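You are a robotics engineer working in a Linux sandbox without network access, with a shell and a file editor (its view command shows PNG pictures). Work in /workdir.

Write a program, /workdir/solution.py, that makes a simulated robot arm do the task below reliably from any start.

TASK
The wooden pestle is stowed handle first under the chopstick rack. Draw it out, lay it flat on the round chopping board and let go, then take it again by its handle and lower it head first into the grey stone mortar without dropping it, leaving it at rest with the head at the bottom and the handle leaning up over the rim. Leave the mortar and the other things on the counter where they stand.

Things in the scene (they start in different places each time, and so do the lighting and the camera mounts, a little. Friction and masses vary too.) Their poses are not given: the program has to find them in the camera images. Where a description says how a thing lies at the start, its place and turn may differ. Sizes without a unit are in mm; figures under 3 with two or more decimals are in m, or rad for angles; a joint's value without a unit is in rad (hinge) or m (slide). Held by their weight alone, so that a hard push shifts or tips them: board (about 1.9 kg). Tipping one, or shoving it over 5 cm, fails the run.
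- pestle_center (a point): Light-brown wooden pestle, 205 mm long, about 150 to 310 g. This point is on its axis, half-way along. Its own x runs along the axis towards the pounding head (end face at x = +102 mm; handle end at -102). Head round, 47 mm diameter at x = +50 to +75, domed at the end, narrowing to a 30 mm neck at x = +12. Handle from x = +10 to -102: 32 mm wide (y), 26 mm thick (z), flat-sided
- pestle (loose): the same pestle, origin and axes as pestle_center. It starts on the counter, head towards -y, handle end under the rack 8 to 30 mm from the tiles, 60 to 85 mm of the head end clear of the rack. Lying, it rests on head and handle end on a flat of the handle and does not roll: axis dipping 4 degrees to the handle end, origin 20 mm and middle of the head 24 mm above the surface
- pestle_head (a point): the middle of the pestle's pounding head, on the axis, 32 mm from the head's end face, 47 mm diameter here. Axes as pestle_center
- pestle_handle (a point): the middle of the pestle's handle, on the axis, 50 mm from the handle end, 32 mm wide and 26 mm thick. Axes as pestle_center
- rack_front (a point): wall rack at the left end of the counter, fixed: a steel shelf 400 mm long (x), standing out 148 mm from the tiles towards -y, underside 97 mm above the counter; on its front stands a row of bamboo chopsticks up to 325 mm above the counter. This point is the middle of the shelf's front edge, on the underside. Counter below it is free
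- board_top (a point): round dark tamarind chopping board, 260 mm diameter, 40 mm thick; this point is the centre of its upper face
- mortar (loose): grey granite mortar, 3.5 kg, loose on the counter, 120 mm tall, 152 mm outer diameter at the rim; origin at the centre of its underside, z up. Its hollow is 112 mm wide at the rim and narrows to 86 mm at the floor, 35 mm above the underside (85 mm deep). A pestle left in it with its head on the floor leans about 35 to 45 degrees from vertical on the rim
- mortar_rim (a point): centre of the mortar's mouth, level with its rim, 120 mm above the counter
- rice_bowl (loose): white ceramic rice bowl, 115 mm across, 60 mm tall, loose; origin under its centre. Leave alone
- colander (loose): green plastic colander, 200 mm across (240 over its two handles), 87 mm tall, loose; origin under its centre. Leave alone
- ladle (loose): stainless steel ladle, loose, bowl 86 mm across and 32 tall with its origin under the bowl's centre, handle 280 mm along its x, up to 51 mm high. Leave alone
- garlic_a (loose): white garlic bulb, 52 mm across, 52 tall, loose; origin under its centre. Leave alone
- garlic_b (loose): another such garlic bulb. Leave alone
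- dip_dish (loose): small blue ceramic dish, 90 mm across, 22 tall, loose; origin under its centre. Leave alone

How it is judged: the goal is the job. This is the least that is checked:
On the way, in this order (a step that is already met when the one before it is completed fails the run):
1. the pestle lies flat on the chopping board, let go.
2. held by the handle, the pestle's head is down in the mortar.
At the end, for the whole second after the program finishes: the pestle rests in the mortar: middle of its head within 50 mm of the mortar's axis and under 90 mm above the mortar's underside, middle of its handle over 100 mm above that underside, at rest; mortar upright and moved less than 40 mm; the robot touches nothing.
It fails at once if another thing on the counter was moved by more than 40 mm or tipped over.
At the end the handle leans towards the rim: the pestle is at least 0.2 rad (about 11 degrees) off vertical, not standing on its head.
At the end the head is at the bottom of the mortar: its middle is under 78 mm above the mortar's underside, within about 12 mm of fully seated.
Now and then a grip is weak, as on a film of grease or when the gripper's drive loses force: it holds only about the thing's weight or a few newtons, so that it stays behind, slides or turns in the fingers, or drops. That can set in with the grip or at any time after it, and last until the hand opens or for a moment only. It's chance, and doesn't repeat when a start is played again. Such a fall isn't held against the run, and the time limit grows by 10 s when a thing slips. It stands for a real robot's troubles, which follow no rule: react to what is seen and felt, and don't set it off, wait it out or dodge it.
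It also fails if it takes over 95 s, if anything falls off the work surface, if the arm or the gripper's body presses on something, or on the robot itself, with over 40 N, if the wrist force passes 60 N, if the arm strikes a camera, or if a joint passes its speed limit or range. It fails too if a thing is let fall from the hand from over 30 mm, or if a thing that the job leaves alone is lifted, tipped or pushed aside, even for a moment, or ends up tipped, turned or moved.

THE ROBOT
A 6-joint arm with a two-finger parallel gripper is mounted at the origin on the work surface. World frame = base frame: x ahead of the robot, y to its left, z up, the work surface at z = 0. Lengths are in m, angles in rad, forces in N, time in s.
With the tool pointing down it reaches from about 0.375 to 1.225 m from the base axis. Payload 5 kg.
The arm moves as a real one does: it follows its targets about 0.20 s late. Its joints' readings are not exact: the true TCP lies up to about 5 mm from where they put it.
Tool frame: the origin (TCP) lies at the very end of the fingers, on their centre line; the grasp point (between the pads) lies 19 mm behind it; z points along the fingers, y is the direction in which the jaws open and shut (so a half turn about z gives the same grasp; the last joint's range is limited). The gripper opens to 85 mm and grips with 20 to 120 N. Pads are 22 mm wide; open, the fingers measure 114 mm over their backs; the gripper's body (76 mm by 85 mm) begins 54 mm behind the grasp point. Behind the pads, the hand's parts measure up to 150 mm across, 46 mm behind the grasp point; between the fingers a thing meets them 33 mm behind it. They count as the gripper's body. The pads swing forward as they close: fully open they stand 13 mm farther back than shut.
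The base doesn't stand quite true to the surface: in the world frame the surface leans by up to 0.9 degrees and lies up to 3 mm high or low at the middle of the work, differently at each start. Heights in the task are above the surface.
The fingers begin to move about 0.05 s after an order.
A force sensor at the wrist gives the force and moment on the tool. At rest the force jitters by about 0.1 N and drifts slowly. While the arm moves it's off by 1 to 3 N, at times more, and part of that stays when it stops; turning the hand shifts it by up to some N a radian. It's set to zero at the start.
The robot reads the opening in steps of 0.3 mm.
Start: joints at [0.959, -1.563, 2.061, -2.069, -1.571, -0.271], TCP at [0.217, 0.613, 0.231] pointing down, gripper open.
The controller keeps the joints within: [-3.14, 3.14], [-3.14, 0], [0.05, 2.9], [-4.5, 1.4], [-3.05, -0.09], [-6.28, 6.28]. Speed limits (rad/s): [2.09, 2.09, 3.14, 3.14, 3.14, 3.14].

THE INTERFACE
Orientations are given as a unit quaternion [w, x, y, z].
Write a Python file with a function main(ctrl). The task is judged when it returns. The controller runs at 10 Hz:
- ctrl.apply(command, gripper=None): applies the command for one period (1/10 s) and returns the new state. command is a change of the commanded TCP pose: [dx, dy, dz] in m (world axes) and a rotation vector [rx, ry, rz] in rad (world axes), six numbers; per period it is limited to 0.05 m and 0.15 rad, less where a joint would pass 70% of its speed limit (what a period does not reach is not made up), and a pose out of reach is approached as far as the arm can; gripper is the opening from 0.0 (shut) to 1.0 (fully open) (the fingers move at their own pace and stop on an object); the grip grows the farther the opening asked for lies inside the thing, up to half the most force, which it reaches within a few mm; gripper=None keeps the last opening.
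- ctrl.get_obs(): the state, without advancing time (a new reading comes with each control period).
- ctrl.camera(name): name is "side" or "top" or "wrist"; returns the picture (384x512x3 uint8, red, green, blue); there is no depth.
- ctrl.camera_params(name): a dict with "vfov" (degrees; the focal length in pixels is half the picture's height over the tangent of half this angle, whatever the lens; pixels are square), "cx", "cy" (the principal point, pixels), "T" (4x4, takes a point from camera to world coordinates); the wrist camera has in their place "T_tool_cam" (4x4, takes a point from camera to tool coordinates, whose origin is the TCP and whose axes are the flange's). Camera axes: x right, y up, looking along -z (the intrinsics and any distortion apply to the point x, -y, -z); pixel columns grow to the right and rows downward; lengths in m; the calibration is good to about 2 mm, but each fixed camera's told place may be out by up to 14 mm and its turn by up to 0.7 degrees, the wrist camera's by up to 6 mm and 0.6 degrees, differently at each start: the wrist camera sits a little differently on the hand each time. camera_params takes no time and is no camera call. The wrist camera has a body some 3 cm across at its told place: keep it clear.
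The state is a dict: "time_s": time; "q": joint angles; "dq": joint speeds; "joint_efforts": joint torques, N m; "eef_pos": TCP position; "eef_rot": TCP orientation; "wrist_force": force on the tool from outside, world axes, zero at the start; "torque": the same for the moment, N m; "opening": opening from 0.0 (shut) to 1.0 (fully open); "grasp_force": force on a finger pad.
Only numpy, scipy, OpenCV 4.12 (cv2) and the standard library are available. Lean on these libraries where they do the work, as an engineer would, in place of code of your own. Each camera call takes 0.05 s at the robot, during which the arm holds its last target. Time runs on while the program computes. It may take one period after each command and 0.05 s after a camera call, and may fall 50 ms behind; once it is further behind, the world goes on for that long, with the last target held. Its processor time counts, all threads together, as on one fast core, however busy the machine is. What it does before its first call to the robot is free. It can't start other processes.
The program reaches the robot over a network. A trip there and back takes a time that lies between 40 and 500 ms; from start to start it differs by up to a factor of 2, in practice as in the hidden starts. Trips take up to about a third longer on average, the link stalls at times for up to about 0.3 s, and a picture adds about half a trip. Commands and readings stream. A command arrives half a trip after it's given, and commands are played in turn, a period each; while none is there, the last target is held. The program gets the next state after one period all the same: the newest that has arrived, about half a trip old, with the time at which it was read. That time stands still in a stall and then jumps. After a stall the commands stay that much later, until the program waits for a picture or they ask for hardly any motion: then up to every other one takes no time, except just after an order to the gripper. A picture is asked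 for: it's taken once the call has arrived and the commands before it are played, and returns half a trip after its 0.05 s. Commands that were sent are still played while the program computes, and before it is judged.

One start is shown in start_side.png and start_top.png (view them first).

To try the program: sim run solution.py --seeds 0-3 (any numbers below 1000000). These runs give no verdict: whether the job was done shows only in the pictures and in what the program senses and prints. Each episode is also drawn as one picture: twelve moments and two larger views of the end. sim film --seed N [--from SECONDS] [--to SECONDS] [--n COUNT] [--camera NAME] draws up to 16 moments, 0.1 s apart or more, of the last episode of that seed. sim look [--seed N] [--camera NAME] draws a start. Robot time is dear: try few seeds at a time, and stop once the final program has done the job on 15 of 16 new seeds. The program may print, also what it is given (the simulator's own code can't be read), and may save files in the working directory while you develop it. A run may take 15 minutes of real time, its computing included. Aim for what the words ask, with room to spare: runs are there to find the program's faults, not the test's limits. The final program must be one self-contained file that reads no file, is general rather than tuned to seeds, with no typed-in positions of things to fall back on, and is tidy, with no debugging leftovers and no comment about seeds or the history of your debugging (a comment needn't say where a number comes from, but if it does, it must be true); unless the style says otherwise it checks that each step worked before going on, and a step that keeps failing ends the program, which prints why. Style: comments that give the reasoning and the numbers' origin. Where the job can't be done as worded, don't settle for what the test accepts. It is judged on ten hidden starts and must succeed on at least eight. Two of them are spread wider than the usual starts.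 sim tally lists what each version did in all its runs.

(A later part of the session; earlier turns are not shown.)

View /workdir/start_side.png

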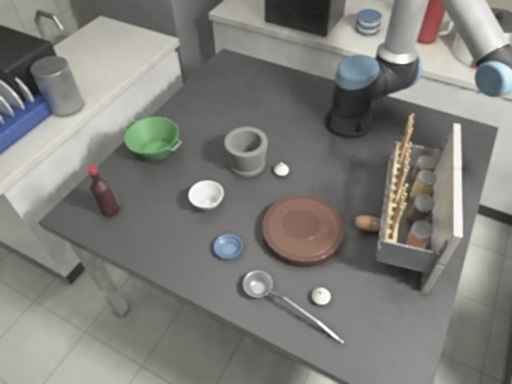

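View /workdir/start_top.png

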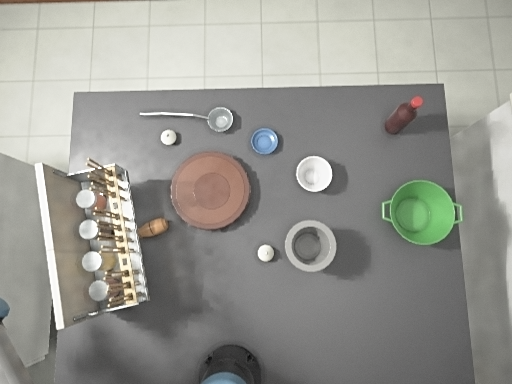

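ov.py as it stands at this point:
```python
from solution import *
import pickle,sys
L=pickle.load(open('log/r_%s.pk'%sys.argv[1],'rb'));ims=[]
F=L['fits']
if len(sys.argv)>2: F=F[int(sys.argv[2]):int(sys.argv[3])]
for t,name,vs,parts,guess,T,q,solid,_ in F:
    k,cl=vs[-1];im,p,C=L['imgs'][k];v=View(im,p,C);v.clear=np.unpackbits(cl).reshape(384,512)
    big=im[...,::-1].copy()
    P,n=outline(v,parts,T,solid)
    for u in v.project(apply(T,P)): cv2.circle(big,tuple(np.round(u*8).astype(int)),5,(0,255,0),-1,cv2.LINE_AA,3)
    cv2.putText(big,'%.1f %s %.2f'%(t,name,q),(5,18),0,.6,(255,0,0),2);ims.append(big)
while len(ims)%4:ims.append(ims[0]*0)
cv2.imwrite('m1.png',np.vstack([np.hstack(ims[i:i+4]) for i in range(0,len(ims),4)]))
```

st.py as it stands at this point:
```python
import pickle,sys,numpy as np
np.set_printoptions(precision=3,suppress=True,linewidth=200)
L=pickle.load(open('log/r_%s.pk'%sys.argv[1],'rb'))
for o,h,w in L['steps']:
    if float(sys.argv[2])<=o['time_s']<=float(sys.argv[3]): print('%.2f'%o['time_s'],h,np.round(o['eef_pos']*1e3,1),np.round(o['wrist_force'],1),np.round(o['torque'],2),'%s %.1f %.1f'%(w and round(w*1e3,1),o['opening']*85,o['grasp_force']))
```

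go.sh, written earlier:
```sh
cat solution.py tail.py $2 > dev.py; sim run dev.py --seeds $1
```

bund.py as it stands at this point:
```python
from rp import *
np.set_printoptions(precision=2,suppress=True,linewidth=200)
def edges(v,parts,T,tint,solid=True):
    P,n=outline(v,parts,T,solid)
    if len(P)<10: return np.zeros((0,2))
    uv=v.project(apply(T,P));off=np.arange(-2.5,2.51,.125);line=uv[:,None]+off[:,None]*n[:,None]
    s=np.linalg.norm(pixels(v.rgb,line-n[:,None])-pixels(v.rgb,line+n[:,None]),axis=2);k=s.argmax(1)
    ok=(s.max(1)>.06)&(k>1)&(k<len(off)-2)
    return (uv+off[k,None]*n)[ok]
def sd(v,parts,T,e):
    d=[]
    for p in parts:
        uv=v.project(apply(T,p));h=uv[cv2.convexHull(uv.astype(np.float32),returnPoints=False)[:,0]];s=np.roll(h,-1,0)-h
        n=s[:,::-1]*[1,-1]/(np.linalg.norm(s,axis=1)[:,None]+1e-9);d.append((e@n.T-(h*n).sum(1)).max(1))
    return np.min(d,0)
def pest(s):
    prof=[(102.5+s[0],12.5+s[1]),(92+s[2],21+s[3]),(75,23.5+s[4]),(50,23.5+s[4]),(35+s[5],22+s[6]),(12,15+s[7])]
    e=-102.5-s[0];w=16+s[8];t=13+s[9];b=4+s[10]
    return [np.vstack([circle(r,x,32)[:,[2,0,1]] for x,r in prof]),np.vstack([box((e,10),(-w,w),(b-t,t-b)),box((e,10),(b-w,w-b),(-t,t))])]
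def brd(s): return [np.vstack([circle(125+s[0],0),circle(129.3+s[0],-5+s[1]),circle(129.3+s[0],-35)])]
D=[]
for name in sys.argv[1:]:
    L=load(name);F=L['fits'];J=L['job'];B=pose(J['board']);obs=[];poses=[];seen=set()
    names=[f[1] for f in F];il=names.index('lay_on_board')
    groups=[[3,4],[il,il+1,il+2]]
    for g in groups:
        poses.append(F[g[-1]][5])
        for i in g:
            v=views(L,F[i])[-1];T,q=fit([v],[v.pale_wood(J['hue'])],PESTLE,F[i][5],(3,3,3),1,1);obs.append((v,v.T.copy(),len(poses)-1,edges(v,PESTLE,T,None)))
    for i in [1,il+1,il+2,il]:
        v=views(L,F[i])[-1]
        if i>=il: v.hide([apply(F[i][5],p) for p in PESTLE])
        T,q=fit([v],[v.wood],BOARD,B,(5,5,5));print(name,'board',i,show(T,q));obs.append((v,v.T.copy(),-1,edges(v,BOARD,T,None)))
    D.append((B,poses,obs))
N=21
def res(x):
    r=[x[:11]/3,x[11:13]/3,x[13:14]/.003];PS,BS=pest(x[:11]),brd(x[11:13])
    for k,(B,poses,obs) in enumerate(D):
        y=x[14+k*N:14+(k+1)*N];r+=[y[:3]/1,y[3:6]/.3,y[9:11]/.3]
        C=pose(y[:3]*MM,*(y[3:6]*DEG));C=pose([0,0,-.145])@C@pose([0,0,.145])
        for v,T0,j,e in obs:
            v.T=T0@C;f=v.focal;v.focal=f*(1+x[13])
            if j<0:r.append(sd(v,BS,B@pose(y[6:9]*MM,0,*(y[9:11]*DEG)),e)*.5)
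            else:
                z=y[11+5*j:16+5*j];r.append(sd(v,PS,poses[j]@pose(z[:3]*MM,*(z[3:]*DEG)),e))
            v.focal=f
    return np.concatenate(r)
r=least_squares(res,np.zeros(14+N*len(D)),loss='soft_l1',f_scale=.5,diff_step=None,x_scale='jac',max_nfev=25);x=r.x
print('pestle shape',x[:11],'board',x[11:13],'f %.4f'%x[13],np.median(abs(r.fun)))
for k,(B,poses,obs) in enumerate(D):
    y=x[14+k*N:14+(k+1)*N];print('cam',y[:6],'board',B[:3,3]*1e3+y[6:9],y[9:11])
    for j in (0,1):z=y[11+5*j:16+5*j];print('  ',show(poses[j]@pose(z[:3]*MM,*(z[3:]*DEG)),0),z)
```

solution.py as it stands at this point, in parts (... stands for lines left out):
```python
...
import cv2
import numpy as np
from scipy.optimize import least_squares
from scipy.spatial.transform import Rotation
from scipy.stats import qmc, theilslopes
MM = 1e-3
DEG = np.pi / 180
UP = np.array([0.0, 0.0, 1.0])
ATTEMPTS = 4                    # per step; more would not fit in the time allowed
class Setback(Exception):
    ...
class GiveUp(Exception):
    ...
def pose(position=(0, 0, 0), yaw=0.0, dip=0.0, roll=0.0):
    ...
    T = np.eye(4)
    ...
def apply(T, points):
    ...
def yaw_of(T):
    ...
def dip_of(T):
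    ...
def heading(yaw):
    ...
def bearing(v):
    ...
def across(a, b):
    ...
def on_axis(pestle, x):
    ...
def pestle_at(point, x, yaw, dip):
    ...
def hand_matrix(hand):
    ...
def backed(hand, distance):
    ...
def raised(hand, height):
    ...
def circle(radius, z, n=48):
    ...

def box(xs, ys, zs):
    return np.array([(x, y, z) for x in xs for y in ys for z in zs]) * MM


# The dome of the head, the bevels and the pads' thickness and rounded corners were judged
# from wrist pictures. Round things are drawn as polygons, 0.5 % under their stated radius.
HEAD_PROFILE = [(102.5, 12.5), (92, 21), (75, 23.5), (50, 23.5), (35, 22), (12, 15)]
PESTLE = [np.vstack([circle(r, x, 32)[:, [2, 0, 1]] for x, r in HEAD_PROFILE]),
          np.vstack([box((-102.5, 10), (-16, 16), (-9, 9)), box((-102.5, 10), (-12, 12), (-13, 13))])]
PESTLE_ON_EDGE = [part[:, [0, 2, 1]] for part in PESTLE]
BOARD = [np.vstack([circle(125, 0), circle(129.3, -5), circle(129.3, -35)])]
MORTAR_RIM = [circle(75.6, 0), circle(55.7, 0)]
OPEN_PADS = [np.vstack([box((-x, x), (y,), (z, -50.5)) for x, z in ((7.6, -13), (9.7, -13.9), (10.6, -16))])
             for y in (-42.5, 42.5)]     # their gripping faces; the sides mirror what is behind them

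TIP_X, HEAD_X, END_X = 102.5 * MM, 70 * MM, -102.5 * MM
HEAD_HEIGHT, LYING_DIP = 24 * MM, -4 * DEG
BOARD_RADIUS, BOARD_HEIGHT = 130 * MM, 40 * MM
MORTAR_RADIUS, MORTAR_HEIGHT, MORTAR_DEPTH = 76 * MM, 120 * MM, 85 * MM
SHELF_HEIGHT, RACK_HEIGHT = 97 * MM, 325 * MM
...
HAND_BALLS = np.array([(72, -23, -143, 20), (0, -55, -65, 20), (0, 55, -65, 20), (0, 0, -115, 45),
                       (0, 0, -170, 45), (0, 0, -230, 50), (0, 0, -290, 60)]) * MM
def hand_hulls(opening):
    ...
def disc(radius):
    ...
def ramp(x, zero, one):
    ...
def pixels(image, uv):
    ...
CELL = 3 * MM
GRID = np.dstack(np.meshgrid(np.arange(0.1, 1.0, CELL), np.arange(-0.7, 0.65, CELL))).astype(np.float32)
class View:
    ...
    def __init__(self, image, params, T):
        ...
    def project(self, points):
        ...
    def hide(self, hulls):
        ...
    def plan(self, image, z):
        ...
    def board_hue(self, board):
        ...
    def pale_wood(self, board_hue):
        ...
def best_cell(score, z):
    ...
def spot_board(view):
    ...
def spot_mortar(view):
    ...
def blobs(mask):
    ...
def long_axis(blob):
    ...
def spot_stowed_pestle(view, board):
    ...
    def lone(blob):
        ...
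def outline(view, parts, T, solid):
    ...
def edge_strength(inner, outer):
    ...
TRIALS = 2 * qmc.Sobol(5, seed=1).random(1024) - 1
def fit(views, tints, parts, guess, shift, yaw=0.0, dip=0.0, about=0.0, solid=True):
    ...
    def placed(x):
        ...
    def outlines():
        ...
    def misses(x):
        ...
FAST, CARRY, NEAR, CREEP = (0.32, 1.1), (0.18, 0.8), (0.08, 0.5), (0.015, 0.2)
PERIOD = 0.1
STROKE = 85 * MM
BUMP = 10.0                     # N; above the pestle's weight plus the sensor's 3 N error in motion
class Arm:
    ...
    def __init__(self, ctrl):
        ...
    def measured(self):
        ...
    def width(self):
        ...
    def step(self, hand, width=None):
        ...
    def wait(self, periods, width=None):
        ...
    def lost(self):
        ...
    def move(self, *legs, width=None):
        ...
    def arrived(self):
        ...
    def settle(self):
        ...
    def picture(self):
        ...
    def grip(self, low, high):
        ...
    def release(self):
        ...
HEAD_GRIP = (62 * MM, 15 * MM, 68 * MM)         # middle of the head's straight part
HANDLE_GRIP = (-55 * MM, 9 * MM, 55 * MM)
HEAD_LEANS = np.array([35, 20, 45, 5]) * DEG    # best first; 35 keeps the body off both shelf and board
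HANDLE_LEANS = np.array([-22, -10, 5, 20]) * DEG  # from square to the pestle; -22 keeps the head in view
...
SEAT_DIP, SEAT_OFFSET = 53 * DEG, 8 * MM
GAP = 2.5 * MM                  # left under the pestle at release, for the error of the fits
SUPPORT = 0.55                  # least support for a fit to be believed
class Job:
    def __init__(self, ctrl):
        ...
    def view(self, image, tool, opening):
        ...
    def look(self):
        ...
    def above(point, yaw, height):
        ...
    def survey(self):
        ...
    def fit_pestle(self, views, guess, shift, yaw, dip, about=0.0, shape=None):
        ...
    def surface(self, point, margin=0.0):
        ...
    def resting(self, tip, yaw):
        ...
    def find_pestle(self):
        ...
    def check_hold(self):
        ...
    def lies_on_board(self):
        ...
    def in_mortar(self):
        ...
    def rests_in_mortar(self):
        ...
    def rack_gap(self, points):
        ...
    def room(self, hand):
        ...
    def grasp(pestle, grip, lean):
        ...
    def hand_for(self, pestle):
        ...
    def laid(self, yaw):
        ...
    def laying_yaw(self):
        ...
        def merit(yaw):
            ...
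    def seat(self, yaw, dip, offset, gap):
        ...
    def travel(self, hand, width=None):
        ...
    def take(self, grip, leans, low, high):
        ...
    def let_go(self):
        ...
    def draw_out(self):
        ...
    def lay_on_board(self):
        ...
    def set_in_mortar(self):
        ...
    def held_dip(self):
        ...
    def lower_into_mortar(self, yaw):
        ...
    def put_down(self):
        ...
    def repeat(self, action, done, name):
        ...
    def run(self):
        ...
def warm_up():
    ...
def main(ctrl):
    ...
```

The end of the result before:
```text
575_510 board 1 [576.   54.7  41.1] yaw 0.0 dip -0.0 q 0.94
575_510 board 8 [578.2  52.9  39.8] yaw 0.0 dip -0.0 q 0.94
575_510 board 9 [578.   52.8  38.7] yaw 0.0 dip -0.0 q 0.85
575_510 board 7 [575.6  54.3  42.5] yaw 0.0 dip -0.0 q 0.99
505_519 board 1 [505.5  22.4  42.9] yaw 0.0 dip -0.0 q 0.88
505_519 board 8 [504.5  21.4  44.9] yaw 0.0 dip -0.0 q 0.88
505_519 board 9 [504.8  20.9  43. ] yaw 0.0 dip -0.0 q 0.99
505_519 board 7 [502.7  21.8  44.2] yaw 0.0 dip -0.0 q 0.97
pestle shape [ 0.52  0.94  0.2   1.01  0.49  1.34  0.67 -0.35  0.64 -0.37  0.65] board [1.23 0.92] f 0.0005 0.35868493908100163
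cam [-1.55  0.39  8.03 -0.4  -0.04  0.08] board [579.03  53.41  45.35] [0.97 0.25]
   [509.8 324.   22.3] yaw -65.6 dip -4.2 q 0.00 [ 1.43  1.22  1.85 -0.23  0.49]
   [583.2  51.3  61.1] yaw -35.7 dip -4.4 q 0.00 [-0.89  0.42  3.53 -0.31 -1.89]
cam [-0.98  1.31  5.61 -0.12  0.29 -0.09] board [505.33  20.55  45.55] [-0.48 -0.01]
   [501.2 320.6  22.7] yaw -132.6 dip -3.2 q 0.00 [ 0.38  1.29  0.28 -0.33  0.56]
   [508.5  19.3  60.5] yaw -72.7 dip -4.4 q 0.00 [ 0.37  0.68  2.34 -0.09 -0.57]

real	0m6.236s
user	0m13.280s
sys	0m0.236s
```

```bash
cd /workdir; sed -e 's/pixels(v.rgb,line-n\[:,None\])-pixels(v.rgb,line+n\[:,None\])/pixels(v.rgb,line-n[:,None])**2-pixels(v.rgb,line+n[:,None])**2/' bund.py > bund2.py; python3 bund2.py 575_510 505_519 | tail -7
cat > probe.py <<'E'

_sv2=Job.survey
def _probe(s):
    _sv2(s);a=s.arm;h=np.r_[s.board+[0,0,.03],a.hand[3],0];a.move((h,CARRY),width=0.);a.wait(3,0.);s.look()
    a.move((raised(h,-.024),NEAR));a.settle();a.wait(2);f0=a.state['wrist_force'][2]
    for i in range(70):
        a.step(raised(a.hand,-.0002))
        f=a.state['wrist_force'][2]-f0
        if f>2.5:break
    z=a.state['eef_pos'][2]+f/50e3;print('  TOUCH %.1f board %.1f f %.1f'%(z*1e3,s.board[2]*1e3,f));_LOG['touch']=z
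    a.step(raised(a.hand,.004));a.move((raised(h,.03),CARRY))
Job.survey=_probe
E
python3 - <<'E'
s=open('solution.py').read()
s=s.replace("[(102.5, 12.5), (92, 21), (75, 23.5), (50, 23.5), (35, 22), (12, 15)]","[(102.5, 13), (92, 21.5), (75, 23.5), (50, 23.5), (36, 22.2), (12, 14.5)]")
s=s.replace("box((-x, x), (y,), (z, -50.5))","box((-x, x), (y,), (z, -50.5))").replace("for y in (-42.5, 42.5)]","for y in (-43.5, 43.5)]")
s=s.replace("circle(125, 0), circle(129.3, -5), circle(129.3, -35)","circle(127, 0), circle(129.3, -2), circle(129.3, -38)")
open('solution.py','w').write(s)
E
sh go.sh 3-6 probe.py
```

```text
pestle shape [ 0.51  0.4   0.67  0.82  0.45  1.64  0.67 -0.48  0.39  0.28  0.63] board [0.7  0.97] f 0.0004 0.3369284086771387
cam [-0.6   0.12  8.39 -0.29 -0.07  0.01] board [578.13  53.43  46.49] [ 0.82 -0.15]
   [508.7 323.6  22.5] yaw -65.5 dip -4.4 q 0.00 [ 1.37  0.12  2.06 -0.13  0.29]
   [582.6  50.6  60.6] yaw -35.7 dip -4.8 q 0.00 [-1.02 -0.46  3.05 -0.26 -2.28]
cam [-0.66  1.25  5.23 -0.06  0.24 -0.11] board [504.97  20.66  46.04] [-0.43 -0.04]
   [501.3 321.6  22. ] yaw -132.4 dip -3.4 q 0.00 [-0.48  0.67 -0.39 -0.14  0.38]
   [508.2  19.2  60.1] yaw -72.6 dip -4.5 q 0.00 [ 0.41  0.37  1.93 -0.08 -0.62]
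seed 3: ran (54.22 s, 0.66 s of it while the program computed)
  peaks (forces smoothed over 0.04 s; joint_speed as a share of its limit): {'wrist_N': 25.29, 'joint_speed': 0.45}
  printed:
      7.1 survey p=[-0.6  1.1 -1.5] yaw 0.2 dip -0.0 q=0.66 d=[-0.6  1.1 -1.5] ddip -0.0
      7.1 survey p=[515.1 -40.5  39.8] yaw 0.0 dip -0.0 q=0.83 d=[ 4.1 11.5 -0.2] ddip -0.0
      7.1 survey p=[ 369.2 -239.9  116.9] yaw 0.0 dip -0.0 q=0.92 d=[-1.9 -7.5 -2.8] ddip -0.0
      log 515_369 hue 18.032688
      TOUCH 39.6 board 39.8 f 4.7
      15.8 take p=[472.6 280.3  21.6] yaw -87.9 dip -4.8 q=0.94 d=[ 3.7 -0.5  5.6] ddip -0.8
      16.9 take p=[472.2 282.6  19.3] yaw -88.2 dip -4.1 q=0.89 d=[-2.5 -0.7 -2. ] ddip -0.1
      21.7 check_hold p=[477.2 124.8  91.6] yaw -88.2 dip -16.7 q=0.91 d=[-0.9  0.1 -1.2] ddip 0.3
      23.7 check_hold p=[514.7 -39.5  93.8] yaw -88.2 dip -3.7 q=0.93 d=[-0.9 -0.3 -0.4] ddip 0.3
      28.0 lay_on_board p=[516.6 -42.2  56.7] yaw -87.9 dip -4.7 q=1.00 d=[ 1.5  1.4 -2.3] ddip -0.7
    28.3 s: the pestle is flat on the board.
      29.4 take p=[517.9 -42.2  57.2] yaw -87.8 dip -4.7 q=0.99 d=[ 0.   1.1 -0.2] ddip -0.7
      30.5 take p=[517.3 -42.2  56.1] yaw -87.6 dip -5.3 q=0.97 d=[-0.1 -0.7 -2.3] ddip -1.3
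      33.6 check_hold p=[518.1 -41.9  62.8] yaw -87.6 dip -0.6 q=0.98 d=[ -1.7   0.9 -13.6] ddip 4.7
    34.0 s: the pestle did not come up with the hand.
      36.9 find_pestle p=[517.4 -41.9  55.5] yaw -87.3 dip -2.7 q=0.98 d=[-4.4  0.9 -4.6] ddip 1.3
      36.9 find_pestle p=[517.9 -41.1  60.9] yaw 89.0 dip 5.7 q=0.58 d=[-7.8 -5.5 -9.2] ddip 9.7
      36.9 find_pestle p=[517.4 -41.9  55.2] yaw -87.3 dip -2.8 q=0.98 d=[-0.  -0.  -0.3] ddip -0.1
      36.9 find_pestle p=[518.  -42.2  55. ] yaw -87.7 dip -3.2 q=0.75 d=[ 0.2  0.5 -0.6] ddip -0.5
      38.3 take p=[518.7 -41.9  56.3] yaw -87.0 dip -5.0 q=0.97 d=[0.2 1.1 0.1] ddip -1.0
      39.5 take p=[518.  -42.2  56.1] yaw -86.9 dip -5.2 q=0.97 d=[ 0.2 -0.8 -1.3] ddip -1.2
      42.6 check_hold p=[518.  -41.   84.5] yaw -86.9 dip -4.6 q=0.96 d=[-0.7  0.1  4. ] ddip 0.5
      46.4 check_hold p=[ 342.1 -221.6  248.7] yaw -33.0 dip 53.2 q=0.97 d=[0.7 0.4 1.5] ddip 0.2
      48.1 check_hold p=[ 339.6 -220.7  147.5] yaw -33.0 dip 52.7 q=0.97 d=[-1.4 -0.1 -0.6] ddip -0.3
      52.4 set_in_mortar p=[ 344.1 -223.3  115.1] yaw -32.9 dip 45.5 q=0.91 d=[4.4 0.3 5.5] ddip -2.5
    52.8 s: the pestle is resting in the mortar.
seed 4: ran (43.29 s, 0.32 s of it while the program computed)
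  peaks (forces smoothed over 0.04 s; joint_speed as a share of its limit): {'wrist_N': 21.42, 'joint_speed': 0.46}
  printed:
      7.1 survey p=[-0.3  1.   3.5] yaw -0.1 dip -0.0 q=0.62 d=[-0.3  1.   3.5] ddip -0.0
      7.1 survey p=[471.3 -44.9  44.6] yaw 0.0 dip -0.0 q=0.83 d=[11.3 -1.9  4.6] ddip -0.0
      7.1 survey p=[ 602.4 -278.8  124.3] yaw 0.0 dip -0.0 q=1.00 d=[ 2.  -5.9 -0.3] ddip -0.0
      log 471_602 hue 17.229963
      TOUCH 45.9 board 44.6 f 8.3
      14.7 take p=[549.7 271.6  20.2] yaw -70.9 dip -4.1 q=0.94 d=[-9.   1.  -0.4] ddip -0.2
      15.8 take p=[549.6 270.   20.4] yaw -71.0 dip -3.9 q=0.87 d=[ 1.5 -0.8 -0.1] ddip 0.1
      20.4 check_hold p=[605.3 109.   91.2] yaw -71.0 dip -20.9 q=0.95 d=[2.3 0.5 0.3] ddip -3.9
      22.5 check_hold p=[470.9 -44.5  98.9] yaw -41.1 dip -3.5 q=0.93 d=[-0.7 -0.2 -0.2] ddip 0.5
      26.7 lay_on_board p=[473.1 -45.9  62.4] yaw -41.0 dip -6.0 q=0.99 d=[ 1.7  0.3 -1.5] ddip -2.0
    26.9 s: the pestle is flat on the board.
      27.9 take p=[475.5 -47.   63.5] yaw -41.1 dip -4.2 q=0.97 d=[2.6 0.9 0.8] ddip -0.2
      29.0 take p=[476.  -47.5  63. ] yaw -41.1 dip -3.6 q=0.96 d=[ 0.7 -0.1 -0.1] ddip 0.4
      31.9 check_hold p=[474.9 -46.2  88.5] yaw -41.1 dip -3.8 q=0.98 d=[-1.5  0.3  0.5] ddip -0.2
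      35.8 check_hold p=[ 571.2 -264.1  252.7] yaw -24.8 dip 52.7 q=0.96 d=[ 1.4  0.2 -1.7] ddip -0.3
      37.3 check_hold p=[ 570.5 -264.1  155.4] yaw -24.8 dip 51.8 q=0.99 d=[-1.6 -0.1 -1. ] ddip -1.2
      41.6 set_in_mortar p=[ 574.9 -266.7  120.8] yaw -24.0 dip 43.4 q=0.87 d=[5.5 0.2 6.9] ddip -4.6
    41.9 s: the pestle is resting in the mortar.
seed 5: ran (48.15 s, 0.38 s of it while the program computed)
  peaks (forces smoothed over 0.04 s; joint_speed as a share of its limit): {'wrist_N': 23.76, 'joint_speed': 0.67}
  printed:
      6.8 survey p=[2.4 2.4 1.8] yaw 0.1 dip -0.0 q=0.69 d=[2.4 2.4 1.8] ddip -0.0
      6.8 survey p=[459.3  13.2  41.4] yaw 0.0 dip -0.0 q=0.92 d=[ 5.3 -0.8  1.4] ddip -0.0
      6.8 survey p=[ 605.6 -205.   119.6] yaw 0.0 dip -0.0 q=1.00 d=[-0.7 -5.2 -1.8] ddip -0.0
      log 459_605 hue 18.560051
      TOUCH 43.1 board 41.4 f 10.2
      14.5 take p=[614.8 293.2  26.3] yaw -89.0 dip -2.8 q=0.98 d=[-3.3 -1.   7. ] ddip 1.2
      15.7 take p=[614.2 293.8  24.6] yaw -89.1 dip -2.7 q=0.96 d=[-0.7 -0.7 -3. ] ddip 1.3
      20.7 check_hold p=[617.  129.5  97.3] yaw -89.1 dip -18.7 q=0.95 d=[-0.6  0.3 -0.8] ddip -1.7
      22.9 check_hold p=[459.8  14.8  96.3] yaw -129.0 dip -2.4 q=0.93 d=[-1.5 -0.5 -0.7] ddip 1.6
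      29.8 lay_on_board p=[458.   11.6  58.3] yaw -128.8 dip -4.5 q=0.99 d=[ 1.8 -0.  -2.3] ddip -0.5
    30.2 s: the pestle is flat on the board.
      31.2 take p=[457.5  10.9  58.6] yaw -128.7 dip -4.4 q=0.96 d=[ 0.9  0.  -0.1] ddip -0.4
      32.3 take p=[457.3  11.2  57.7] yaw -128.5 dip -4.9 q=0.97 d=[-0.1 -0.5 -1.9] ddip -0.9
      35.4 check_hold p=[457.   11.7  84.5] yaw -128.5 dip -4.7 q=0.96 d=[-0.1 -0.4  2.3] ddip 0.3
      40.0 check_hold p=[ 570.6 -192.7  245.9] yaw -18.8 dip 49.1 q=0.95 d=[ 1.4  0.2 -8.2] ddip -3.9
      42.0 check_hold p=[ 572.7 -193.8  150.5] yaw -18.7 dip 51.8 q=0.91 d=[-1.4 -0.  -0.8] ddip -1.2
      46.4 set_in_mortar p=[ 571.8 -194.1  107.2] yaw -18.8 dip 43.1 q=0.94 d=[ 8.4 -0.6 -2.8] ddip -4.9
    46.7 s: the pestle is resting in the mortar.
seed 6: ran (47.37 s, 0.62 s of it while the program computed)
  peaks (forces smoothed over 0.04 s; joint_speed as a share of its limit): {'wrist_N': 19.54, 'joint_speed': 0.36}
  printed:
      7.7 survey p=[-1.5  3.  -4.7] yaw 0.3 dip -0.0 q=0.64 d=[-1.5  3.  -4.7] ddip -0.0
      7.7 survey p=[605.1  11.5  43.6] yaw 0.0 dip -0.0 q=0.85 d=[7.1 3.5 3.6] ddip -0.0
      7.7 survey p=[ 624.4 -351.5  122.5] yaw 0.0 dip -0.0 q=0.97 d=[-1.7 -6.  -1.2] ddip -0.0
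      log 605_624 hue 18.090023
      TOUCH 44.6 board 43.6 f 5.6
      15.9 take p=[603.7 308.4  24.4] yaw -106.5 dip -4.5 q=1.00 d=[-1.4  3.6  4.6] ddip -0.5
      17.1 take p=[604.  308.9  22.8] yaw -106.5 dip -4.3 q=0.97 d=[-0.7  0.1 -1.3] ddip -0.3
      22.0 check_hold p=[557.  149.7  87.8] yaw -106.5 dip -19.9 q=0.94 d=[ 1.4  0.3 -5.7] ddip -2.9
      24.4 check_hold p=[604.5  12.   91.9] yaw -66.5 dip -7.5 q=0.72 d=[-1.3 -0.3 -1.8] ddip -3.5
      24.4 check_hold p=[601.8   9.5  53.6] yaw -66.5 dip -30.0 q=0.84 d=[ -7.3  -3.8 -15.5] ddip -14.1
      24.4 check_hold p=[602.5   9.1  55.1] yaw -66.5 dip -29.5 q=0.82 d=[ -9.6  -3.3 -13. ] ddip 0.5
      24.4 check_hold p=[601.7   8.3  50.5] yaw -66.5 dip -32.4 q=0.95 d=[-14.5  -4.3 -10.8] ddip 11.6
      24.4 check_hold p=[602.1   7.2  48.8] yaw -66.5 dip -33.9 q=0.85 d=[-16.9  -4.4  -7.3] ddip 24.1
    24.8 s: the pestle moved in the fingers.
      29.0 find_pestle p=[608.4   6.   60.6] yaw -65.7 dip -5.4 q=0.99 d=[-4.5  1.3 -0.1] ddip -1.4
      29.0 find_pestle p=[609.6  11.6  87.1] yaw 112.3 dip 21.7 q=0.49 d=[-8.5 -6.4 -5.8] ddip 25.7
      29.0 find_pestle p=[608.4   6.1  60.8] yaw -65.6 dip -5.6 q=1.00 d=[-0.   0.   0.1] ddip -0.2
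      29.0 find_pestle p=[607.7   5.3  59.8] yaw -64.9 dip -6.0 q=0.72 d=[ 0.2 -0.9 -0.9] ddip -0.6
    29.5 s: the pestle is flat on the board.
      30.6 take p=[609.6   5.9  61.3] yaw -65.6 dip -4.5 q=0.96 d=[ 0.7  1.  -0.1] ddip -0.5
      31.9 take p=[609.4   5.3  61. ] yaw -65.6 dip -4.2 q=0.97 d=[ 0.4 -0.4 -0.5] ddip -0.2
      35.0 check_hold p=[609.1   7.1  88.7] yaw -65.6 dip -3.8 q=0.94 d=[-1.4  0.5  3.5] ddip 0.4
      39.2 check_hold p=[ 594.3 -334.3  254.2] yaw -29.4 dip 52.9 q=0.93 d=[-0.   0.1 -0.6] ddip -0.1
      41.1 check_hold p=[ 594.8 -334.8  152.5] yaw -29.4 dip 52.6 q=0.89 d=[-0.2 -0.   0. ] ddip -0.4
      45.5 set_in_mortar p=[ 598.3 -336.   120.7] yaw -27.7 dip 46.2 q=0.89 d=[4.1 2.2 4.4] ddip -1.8
    45.9 s: the pestle is resting in the mortar.
seed 3 drawn, picture: /workdir/pics/film_13_3.png
seed 4 drawn, picture: /workdir/pics/film_13_4.png
seed 5 drawn, picture: /workdir/pics/film_13_5.png
seed 6 drawn, picture: /workdir/pics/film_13_6.png
4 run
```

```bash
cd /workdir; python3 ov.py 605_624 5 13; echo s6; python3 st.py 605_624 21 27 | cut -d']' -f2- | awk 'NR%2'; echo s5; python3 st.py 459_605 23 28 | awk 'NR%2'; echo s3; python3 st.py 515_369 32 34 | cut -d']' -f2-
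cat > b3.py <<'E'
exec(open('bund.py').read().split('def pest')[0])
def pest(s):
    prof=[(102.5+s[0],13+s[1]),(92+s[2],21.5+s[3]),(75,23.5+s[4]),(50,23.5+s[4]),(36+s[5],22.2+s[6]),(12,14.5+s[7])]
    e=-102.5-s[11];w=16+s[8];t=13+s[9];b=4+s[10]
    return [np.vstack([circle(r,x,32)[:,[2,0,1]] for x,r in prof]),np.vstack([box((e+b,10),(-w,w),(b-t,t-b)),box((e+b,10),(b-w,w-b),(-t,t)),box((e,),(b-w,w-b),(b-t,t-b))])]
D=[]
for name in sys.argv[1:]:
    L=load(name);F=L['fits'];J=L['job'];names=[f[1] for f in F]
    it=[i for i,n in enumerate(names) if n=='take'][2:4];i0=it[0]-1
    T=F[it[1]][5];P=pose(np.r_[T[:2,3],J['board'][2]+.020],yaw_of(T),-3.95*DEG);obs=[]
    for i in [i0]+it:
        v=views(L,F[i])[-1];T,q=fit([v],[v.pale_wood(J['hue'])],PESTLE,F[it[1]][5],(4,4,4),1,1);obs.append((v,edges(v,PESTLE,T,None)))
    D.append((P,obs))
def res(x):
    r=[x[:12]/2];S=pest(x[:12]);k=12
    for P,obs in D:
        for v,e in obs:
            r.append(sd(v,S,P@pose([x[k]*MM,x[k+1]*MM,0],x[k+2]*DEG),e));k+=3
    return np.concatenate(r)
r=least_squares(res,np.zeros(12+9*len(D)),loss='soft_l1',f_scale=.5,max_nfev=25);print(r.x[:12],np.median(abs(r.fun)));print(r.x[12:].reshape(-1,9))
E
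python3 b3.py 515_369 471_602 459_605 605_624
```

View /workdir/m1.png

```text
s6
 [576.3 215.4  63.5] [-0.7 -1.4 -2.4] [-1.06  0.31  0.04] None 44.7 61.2
 [570.6 196.1  70.1] [ 0.2  0.3 -2.7] [-1.08  0.31  0.03] None 44.7 61.3
 [564.1 174.2  77.1] [-0.5 -0.1 -2.2] [-1.07  0.34  0.05] None 44.7 61.3
 [557.3 151.3  84.4] [-0.2 -0.8 -2. ] [-1.08  0.33  0.02] None 44.7 61.3
 [550.8 129.3  91.4] [ 0.5  0.2 -1.3] [-1.05  0.3   0.04] None 44.2 61.3
 [545.5 111.6  97.1] [-0.7 -1.1 -1.6] [-1.14  0.35  0.04] None 44.2 61.3
 [542.6 102.2 100.1] [-0.8 -0.6 -2.3] [-1.08  0.33  0.04] None 44.2 61.3
 [542.8 101.8 100.1] [-0.4  0.4 -2.1] [-1.03  0.33  0.05] None 44.2 61.3
 [545.5  97.4  99.6] [-1.3 -0.5 -2.1] [-1.13  0.39  0.06] None 44.2 61.4
 [552.4  85.4  98.8] [-1.7  0.1 -2.2] [-1.5   0.47  0.1 ] None 44.2 61.4
 [562.8  68.2  98.5] [-0.7  0.1 -1.5] [-1.66  0.41  0.1 ] None 44.2 61.4
 [578.7  42.2  97.9] [-1.5 -0.4 -1.3] [-1.74  0.11  0.05] None 44.2 61.3
 [594.7  15.6  97.2] [ 0.5 -0.3 -2.5] [-1.74 -0.16  0.04] None 44.2 61.3
 [610.6 -10.9  96.5] [ 0.  -1.1 -1.8] [-1.74 -0.48  0.02] None 44.2 61.3
 [621.7 -29.6  96.1] [ 0.8 -0.9 -1.8] [-1.71 -0.7   0.02] None 44.2 61.4
 [625.1 -35.6  95.9] [-0.1 -0.4 -2.1] [-1.61 -0.68  0.05] None 44.2 61.3
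 [625.2 -35.6  95.7] [-0.4 -0.7 -1.8] [-1.6  -0.67  0.05] None 44.2 61.3
 [625.2 -35.6  93.3] [ 0.2 -0.7 -2.2] [-1.61 -0.69  0.03] None 44.2 61.3
 [625.1 -35.6  89.7] [-0.2 -0.3 -2.1] [-1.6  -0.68  0.04] None 44.2 61.3
 [625.1 -35.6  87. ] [-0.3 -0.6 -2.6] [-1.62 -0.68  0.05] None 44.2 61.3
 [625.1 -35.6  85.2] [-0.3 -0.5 -2.5] [-1.63 -0.69  0.04] None 44.2 61.4
 [625.1 -35.6  84.7] [-0.5 -0.4 -2.3] [-1.61 -0.69  0.05] 43.2 44.2 61.3
 [625.1 -35.6  84.6] [-0.3 -0.5 -2.3] [-1.62 -0.68  0.04] 45.2 44.2 61.3
 [625.1 -35.6  84.6] [-0.3 -0.7 -2.2] [-1.61 -0.68  0.03] 48.2 44.2 61.3
 [625.1 -35.6  84.6] [-0.5 -0.2 -1.2] [-1.28 -0.55  0.04] 66.2 46.2 1.8
s5
23.37 [ 0.425 -0.029  0.086 -2.253  0.616] [425.1 -28.3  88.3] [-0.1 -0.9 -2.7] [-1.42  1.13 -0.05] None 44.7 61.4
23.57 [ 0.425 -0.029  0.072 -2.253  0.602] [425.  -28.3  88.2] [-0.  -1.  -2.4] [-1.38  1.11 -0.05] None 44.7 61.3
23.76 [ 0.424 -0.03   0.062 -2.253  0.592] [425.  -28.6  84.4] [-0.2 -1.1 -2.7] [-1.36  1.08 -0.06] None 44.7 61.3
23.98 [ 0.424 -0.03   0.058 -2.253  0.591] [424.6 -29.4  71.7] [-0.3 -1.1 -3. ] [-1.4   1.12 -0.04] None 44.7 61.3
24.18 [ 0.424 -0.03   0.057 -2.253  0.591] [424.4 -29.8  62.4] [-0.3 -1.  -2.3] [-1.39  1.08 -0.04] None 44.7 61.3
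24.37 [ 0.424 -0.03   0.057 -2.253  0.591] [424.3 -29.9  58.3] [-0.2 -1.2 -2.9] [-1.36  1.09 -0.04] None 44.7 61.3
24.57 [ 0.424 -0.03   0.057 -2.253  0.591] [424.3 -29.9  56.8] [-0.2 -0.9 -2.5] [-1.29  1.06 -0.03] None 44.7 61.3
24.77 [ 0.424 -0.03   0.057 -2.253  0.591] [424.3 -30.   56.5] [ 0.1 -0.9 -2.5] [-1.28  1.04 -0.04] 43.7 44.7 61.3
24.98 [ 0.424 -0.03   0.057 -2.253  0.591] [424.3 -30.   56.5] [-0.2 -1.1 -2.5] [-1.26  1.04 -0.02] 45.7 44.7 61.3
25.17 [ 0.424 -0.03   0.057 -2.253  0.591] [424.4 -30.   56.5] [-0.  -0.7 -2.3] [-1.16  0.94 -0.05] 48.7 45.7 20.6
25.38 [ 0.424 -0.03   0.057 -2.253  0.591] [424.4 -30.   56.6] [ 0.2 -0.7 -0.4] [-0.95  0.76 -0.05] 66.7 48.7 0.0
25.57 [ 0.424 -0.03   0.057 -2.253  0.591] [424.4 -30.   56.6] [ 0.1 -1.  -0.3] [-0.95  0.76 -0.05] 66.7 66.5 0.0
25.77 [ 0.418 -0.038  0.072 -2.253  0.591] [424.5 -30.   56.6] [ 0.1 -1.  -0.1] [-0.94  0.75 -0.04] None 66.7 0.0
25.97 [ 0.407 -0.052  0.098 -2.253  0.591] [423.7 -30.8  58.1] [ 0.4 -0.8 -0.8] [-0.93  0.74 -0.05] None 66.7 0.0
26.18 [ 0.403 -0.056  0.106 -2.253  0.591] [417.3 -39.2  73.4] [-0.3 -0.5  0.4] [-0.94  0.73 -0.05] None 66.7 0.0
26.38 [ 0.418 -0.037  0.119 -2.253  0.481] [408.3 -50.9  95.4] [-0.3 -0.6  0.4] [-0.93  0.73 -0.03] 85.0 66.7 0.0
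26.57 [ 0.449 -0.     0.143 -2.253  0.261] [406.  -53.1 106.1] [-0.6 -1.6 -0.6] [-1.1   0.87 -0.05] 85.0 83.9 0.0
26.76 [ 0.476  0.033  0.164 -2.253  0.064] [417.4 -37.9 117. ] [-0.4 -2.2 -1.1] [-0.94  0.71 -0.04] 85.0 84.9 0.0
26.95 [ 0.485  0.044  0.171 -2.253  0.   ] [440.3  -8.9 136.2] [ 0.9 -0.6  0.3] [-0.59  0.38 -0.04] 85.0 84.9 0.0
27.16 [ 0.485  0.044  0.171 -2.253  0.   ] [467.7  23.6 158.2] [ 1.2 -0.5  1.4] [-0.07  0.   -0.03] None 84.9 0.0
27.73 [ 0.485  0.044  0.171 -2.253  0.   ] [482.1  41.5 169.5] [ 0.2 -0.8 -0.1] [-0.09  0.   -0.04] None 84.9 0.0
27.93 [ 0.485  0.044  0.171 -2.253  0.   ] [482.1  41.5 169.5] [ 0.3 -0.6 -0.3] [-0.09  0.01 -0.03] None 84.9 0.0
s3
 [514.9  15.   56. ] [-0.3 -0.3 -0.3] [0.91 0.05 0.01] 55.0 55.0 0.0
 [515.   12.7  51.4] [-0.3 -0.4 -0. ] [0.92 0.05 0.01] 55.0 55.0 0.0
 [515.1  10.7  47.4] [-0.2 -0.6 -0.6] [0.92 0.05 0.03] 0.0 55.0 0.0
 [515.1   9.5  45.1] [-0.1 -0.7 -0.8] [0.91 0.05 0.01] 0.0 55.0 0.0
 [515.1   8.9  43.9] [-0.3 -0.6 -0.1] [0.91 0.03 0.01] 0.0 50.2 0.0
 [515.1   8.6  43.3] [-0.4 -0.7 -0.4] [0.91 0.04 0.02] 0.0 34.5 0.0
 [515.5   8.5  43.4] [-2.3  2.1  7.7] [ 0.66  0.49 -0.14] 0.0 31.0 60.3
 [515.5   8.4  43.3] [-0.2 -0.3  4.8] [ 0.41 -0.03  0.07] 0.0 31.0 60.7
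 [515.4   8.4  43.2] [ 0.1 -0.8  2.3] [ 0.56 -0.17  0.12] None 31.7 12.3
 [515.4   8.4  43.2] [ 0.2 -0.4  2.5] [ 0.61 -0.17  0.11] None 31.7 9.5
 [515.4   8.4  43.3] [ 0.1 -0.4  1.3] [ 0.73 -0.12  0.1 ] None 31.7 9.1
 [515.1   8.4  44.1] [-0.4 -0.3 -1. ] [ 0.99 -0.02  0.07] None 31.7 8.0
 [515.1   8.5  46.8] [-0.4 -0.4 -1.8] [ 0.99 -0.03  0.08] None 31.7 7.2
 [515.1   8.5  52.5] [-0.  -1.3 -0.7] [0.96 0.01 0.05] None 31.7 8.8
 [515.2   8.5  57.2] [ 0.2 -1.2 -0.9] [0.95 0.03 0.01] None 31.7 9.4
 [515.2   8.5  63.5] [ 0.3 -1.  -0. ] [0.94 0.06 0.01] None 31.5 9.4
 [515.2   8.5  66.2] [ 0.1 -0.5 -1.2] [0.94 0.05 0.01] None 31.5 9.4
[-1.22 -0.43 -0.65 -0.53 -0.07  0.41  0.18  0.2  -0.42 -0.29 -0.79  0.05] 0.28884334025778813
[[ 0.51 -0.4  -0.41 -0.15  0.83 -0.22 -0.14  0.3  -0.18]
 [-2.07 -0.47 -0.15 -0.33  0.35 -0.27 -0.4   0.2   0.02]
 [-0.21  0.6  -0.28 -0.28  0.64 -0.18 -0.51  0.43 -0.13]
 [-0.3  -0.45 -0.12 -0.54  0.65 -0.04 -0.33  0.22 -0.05]]
```

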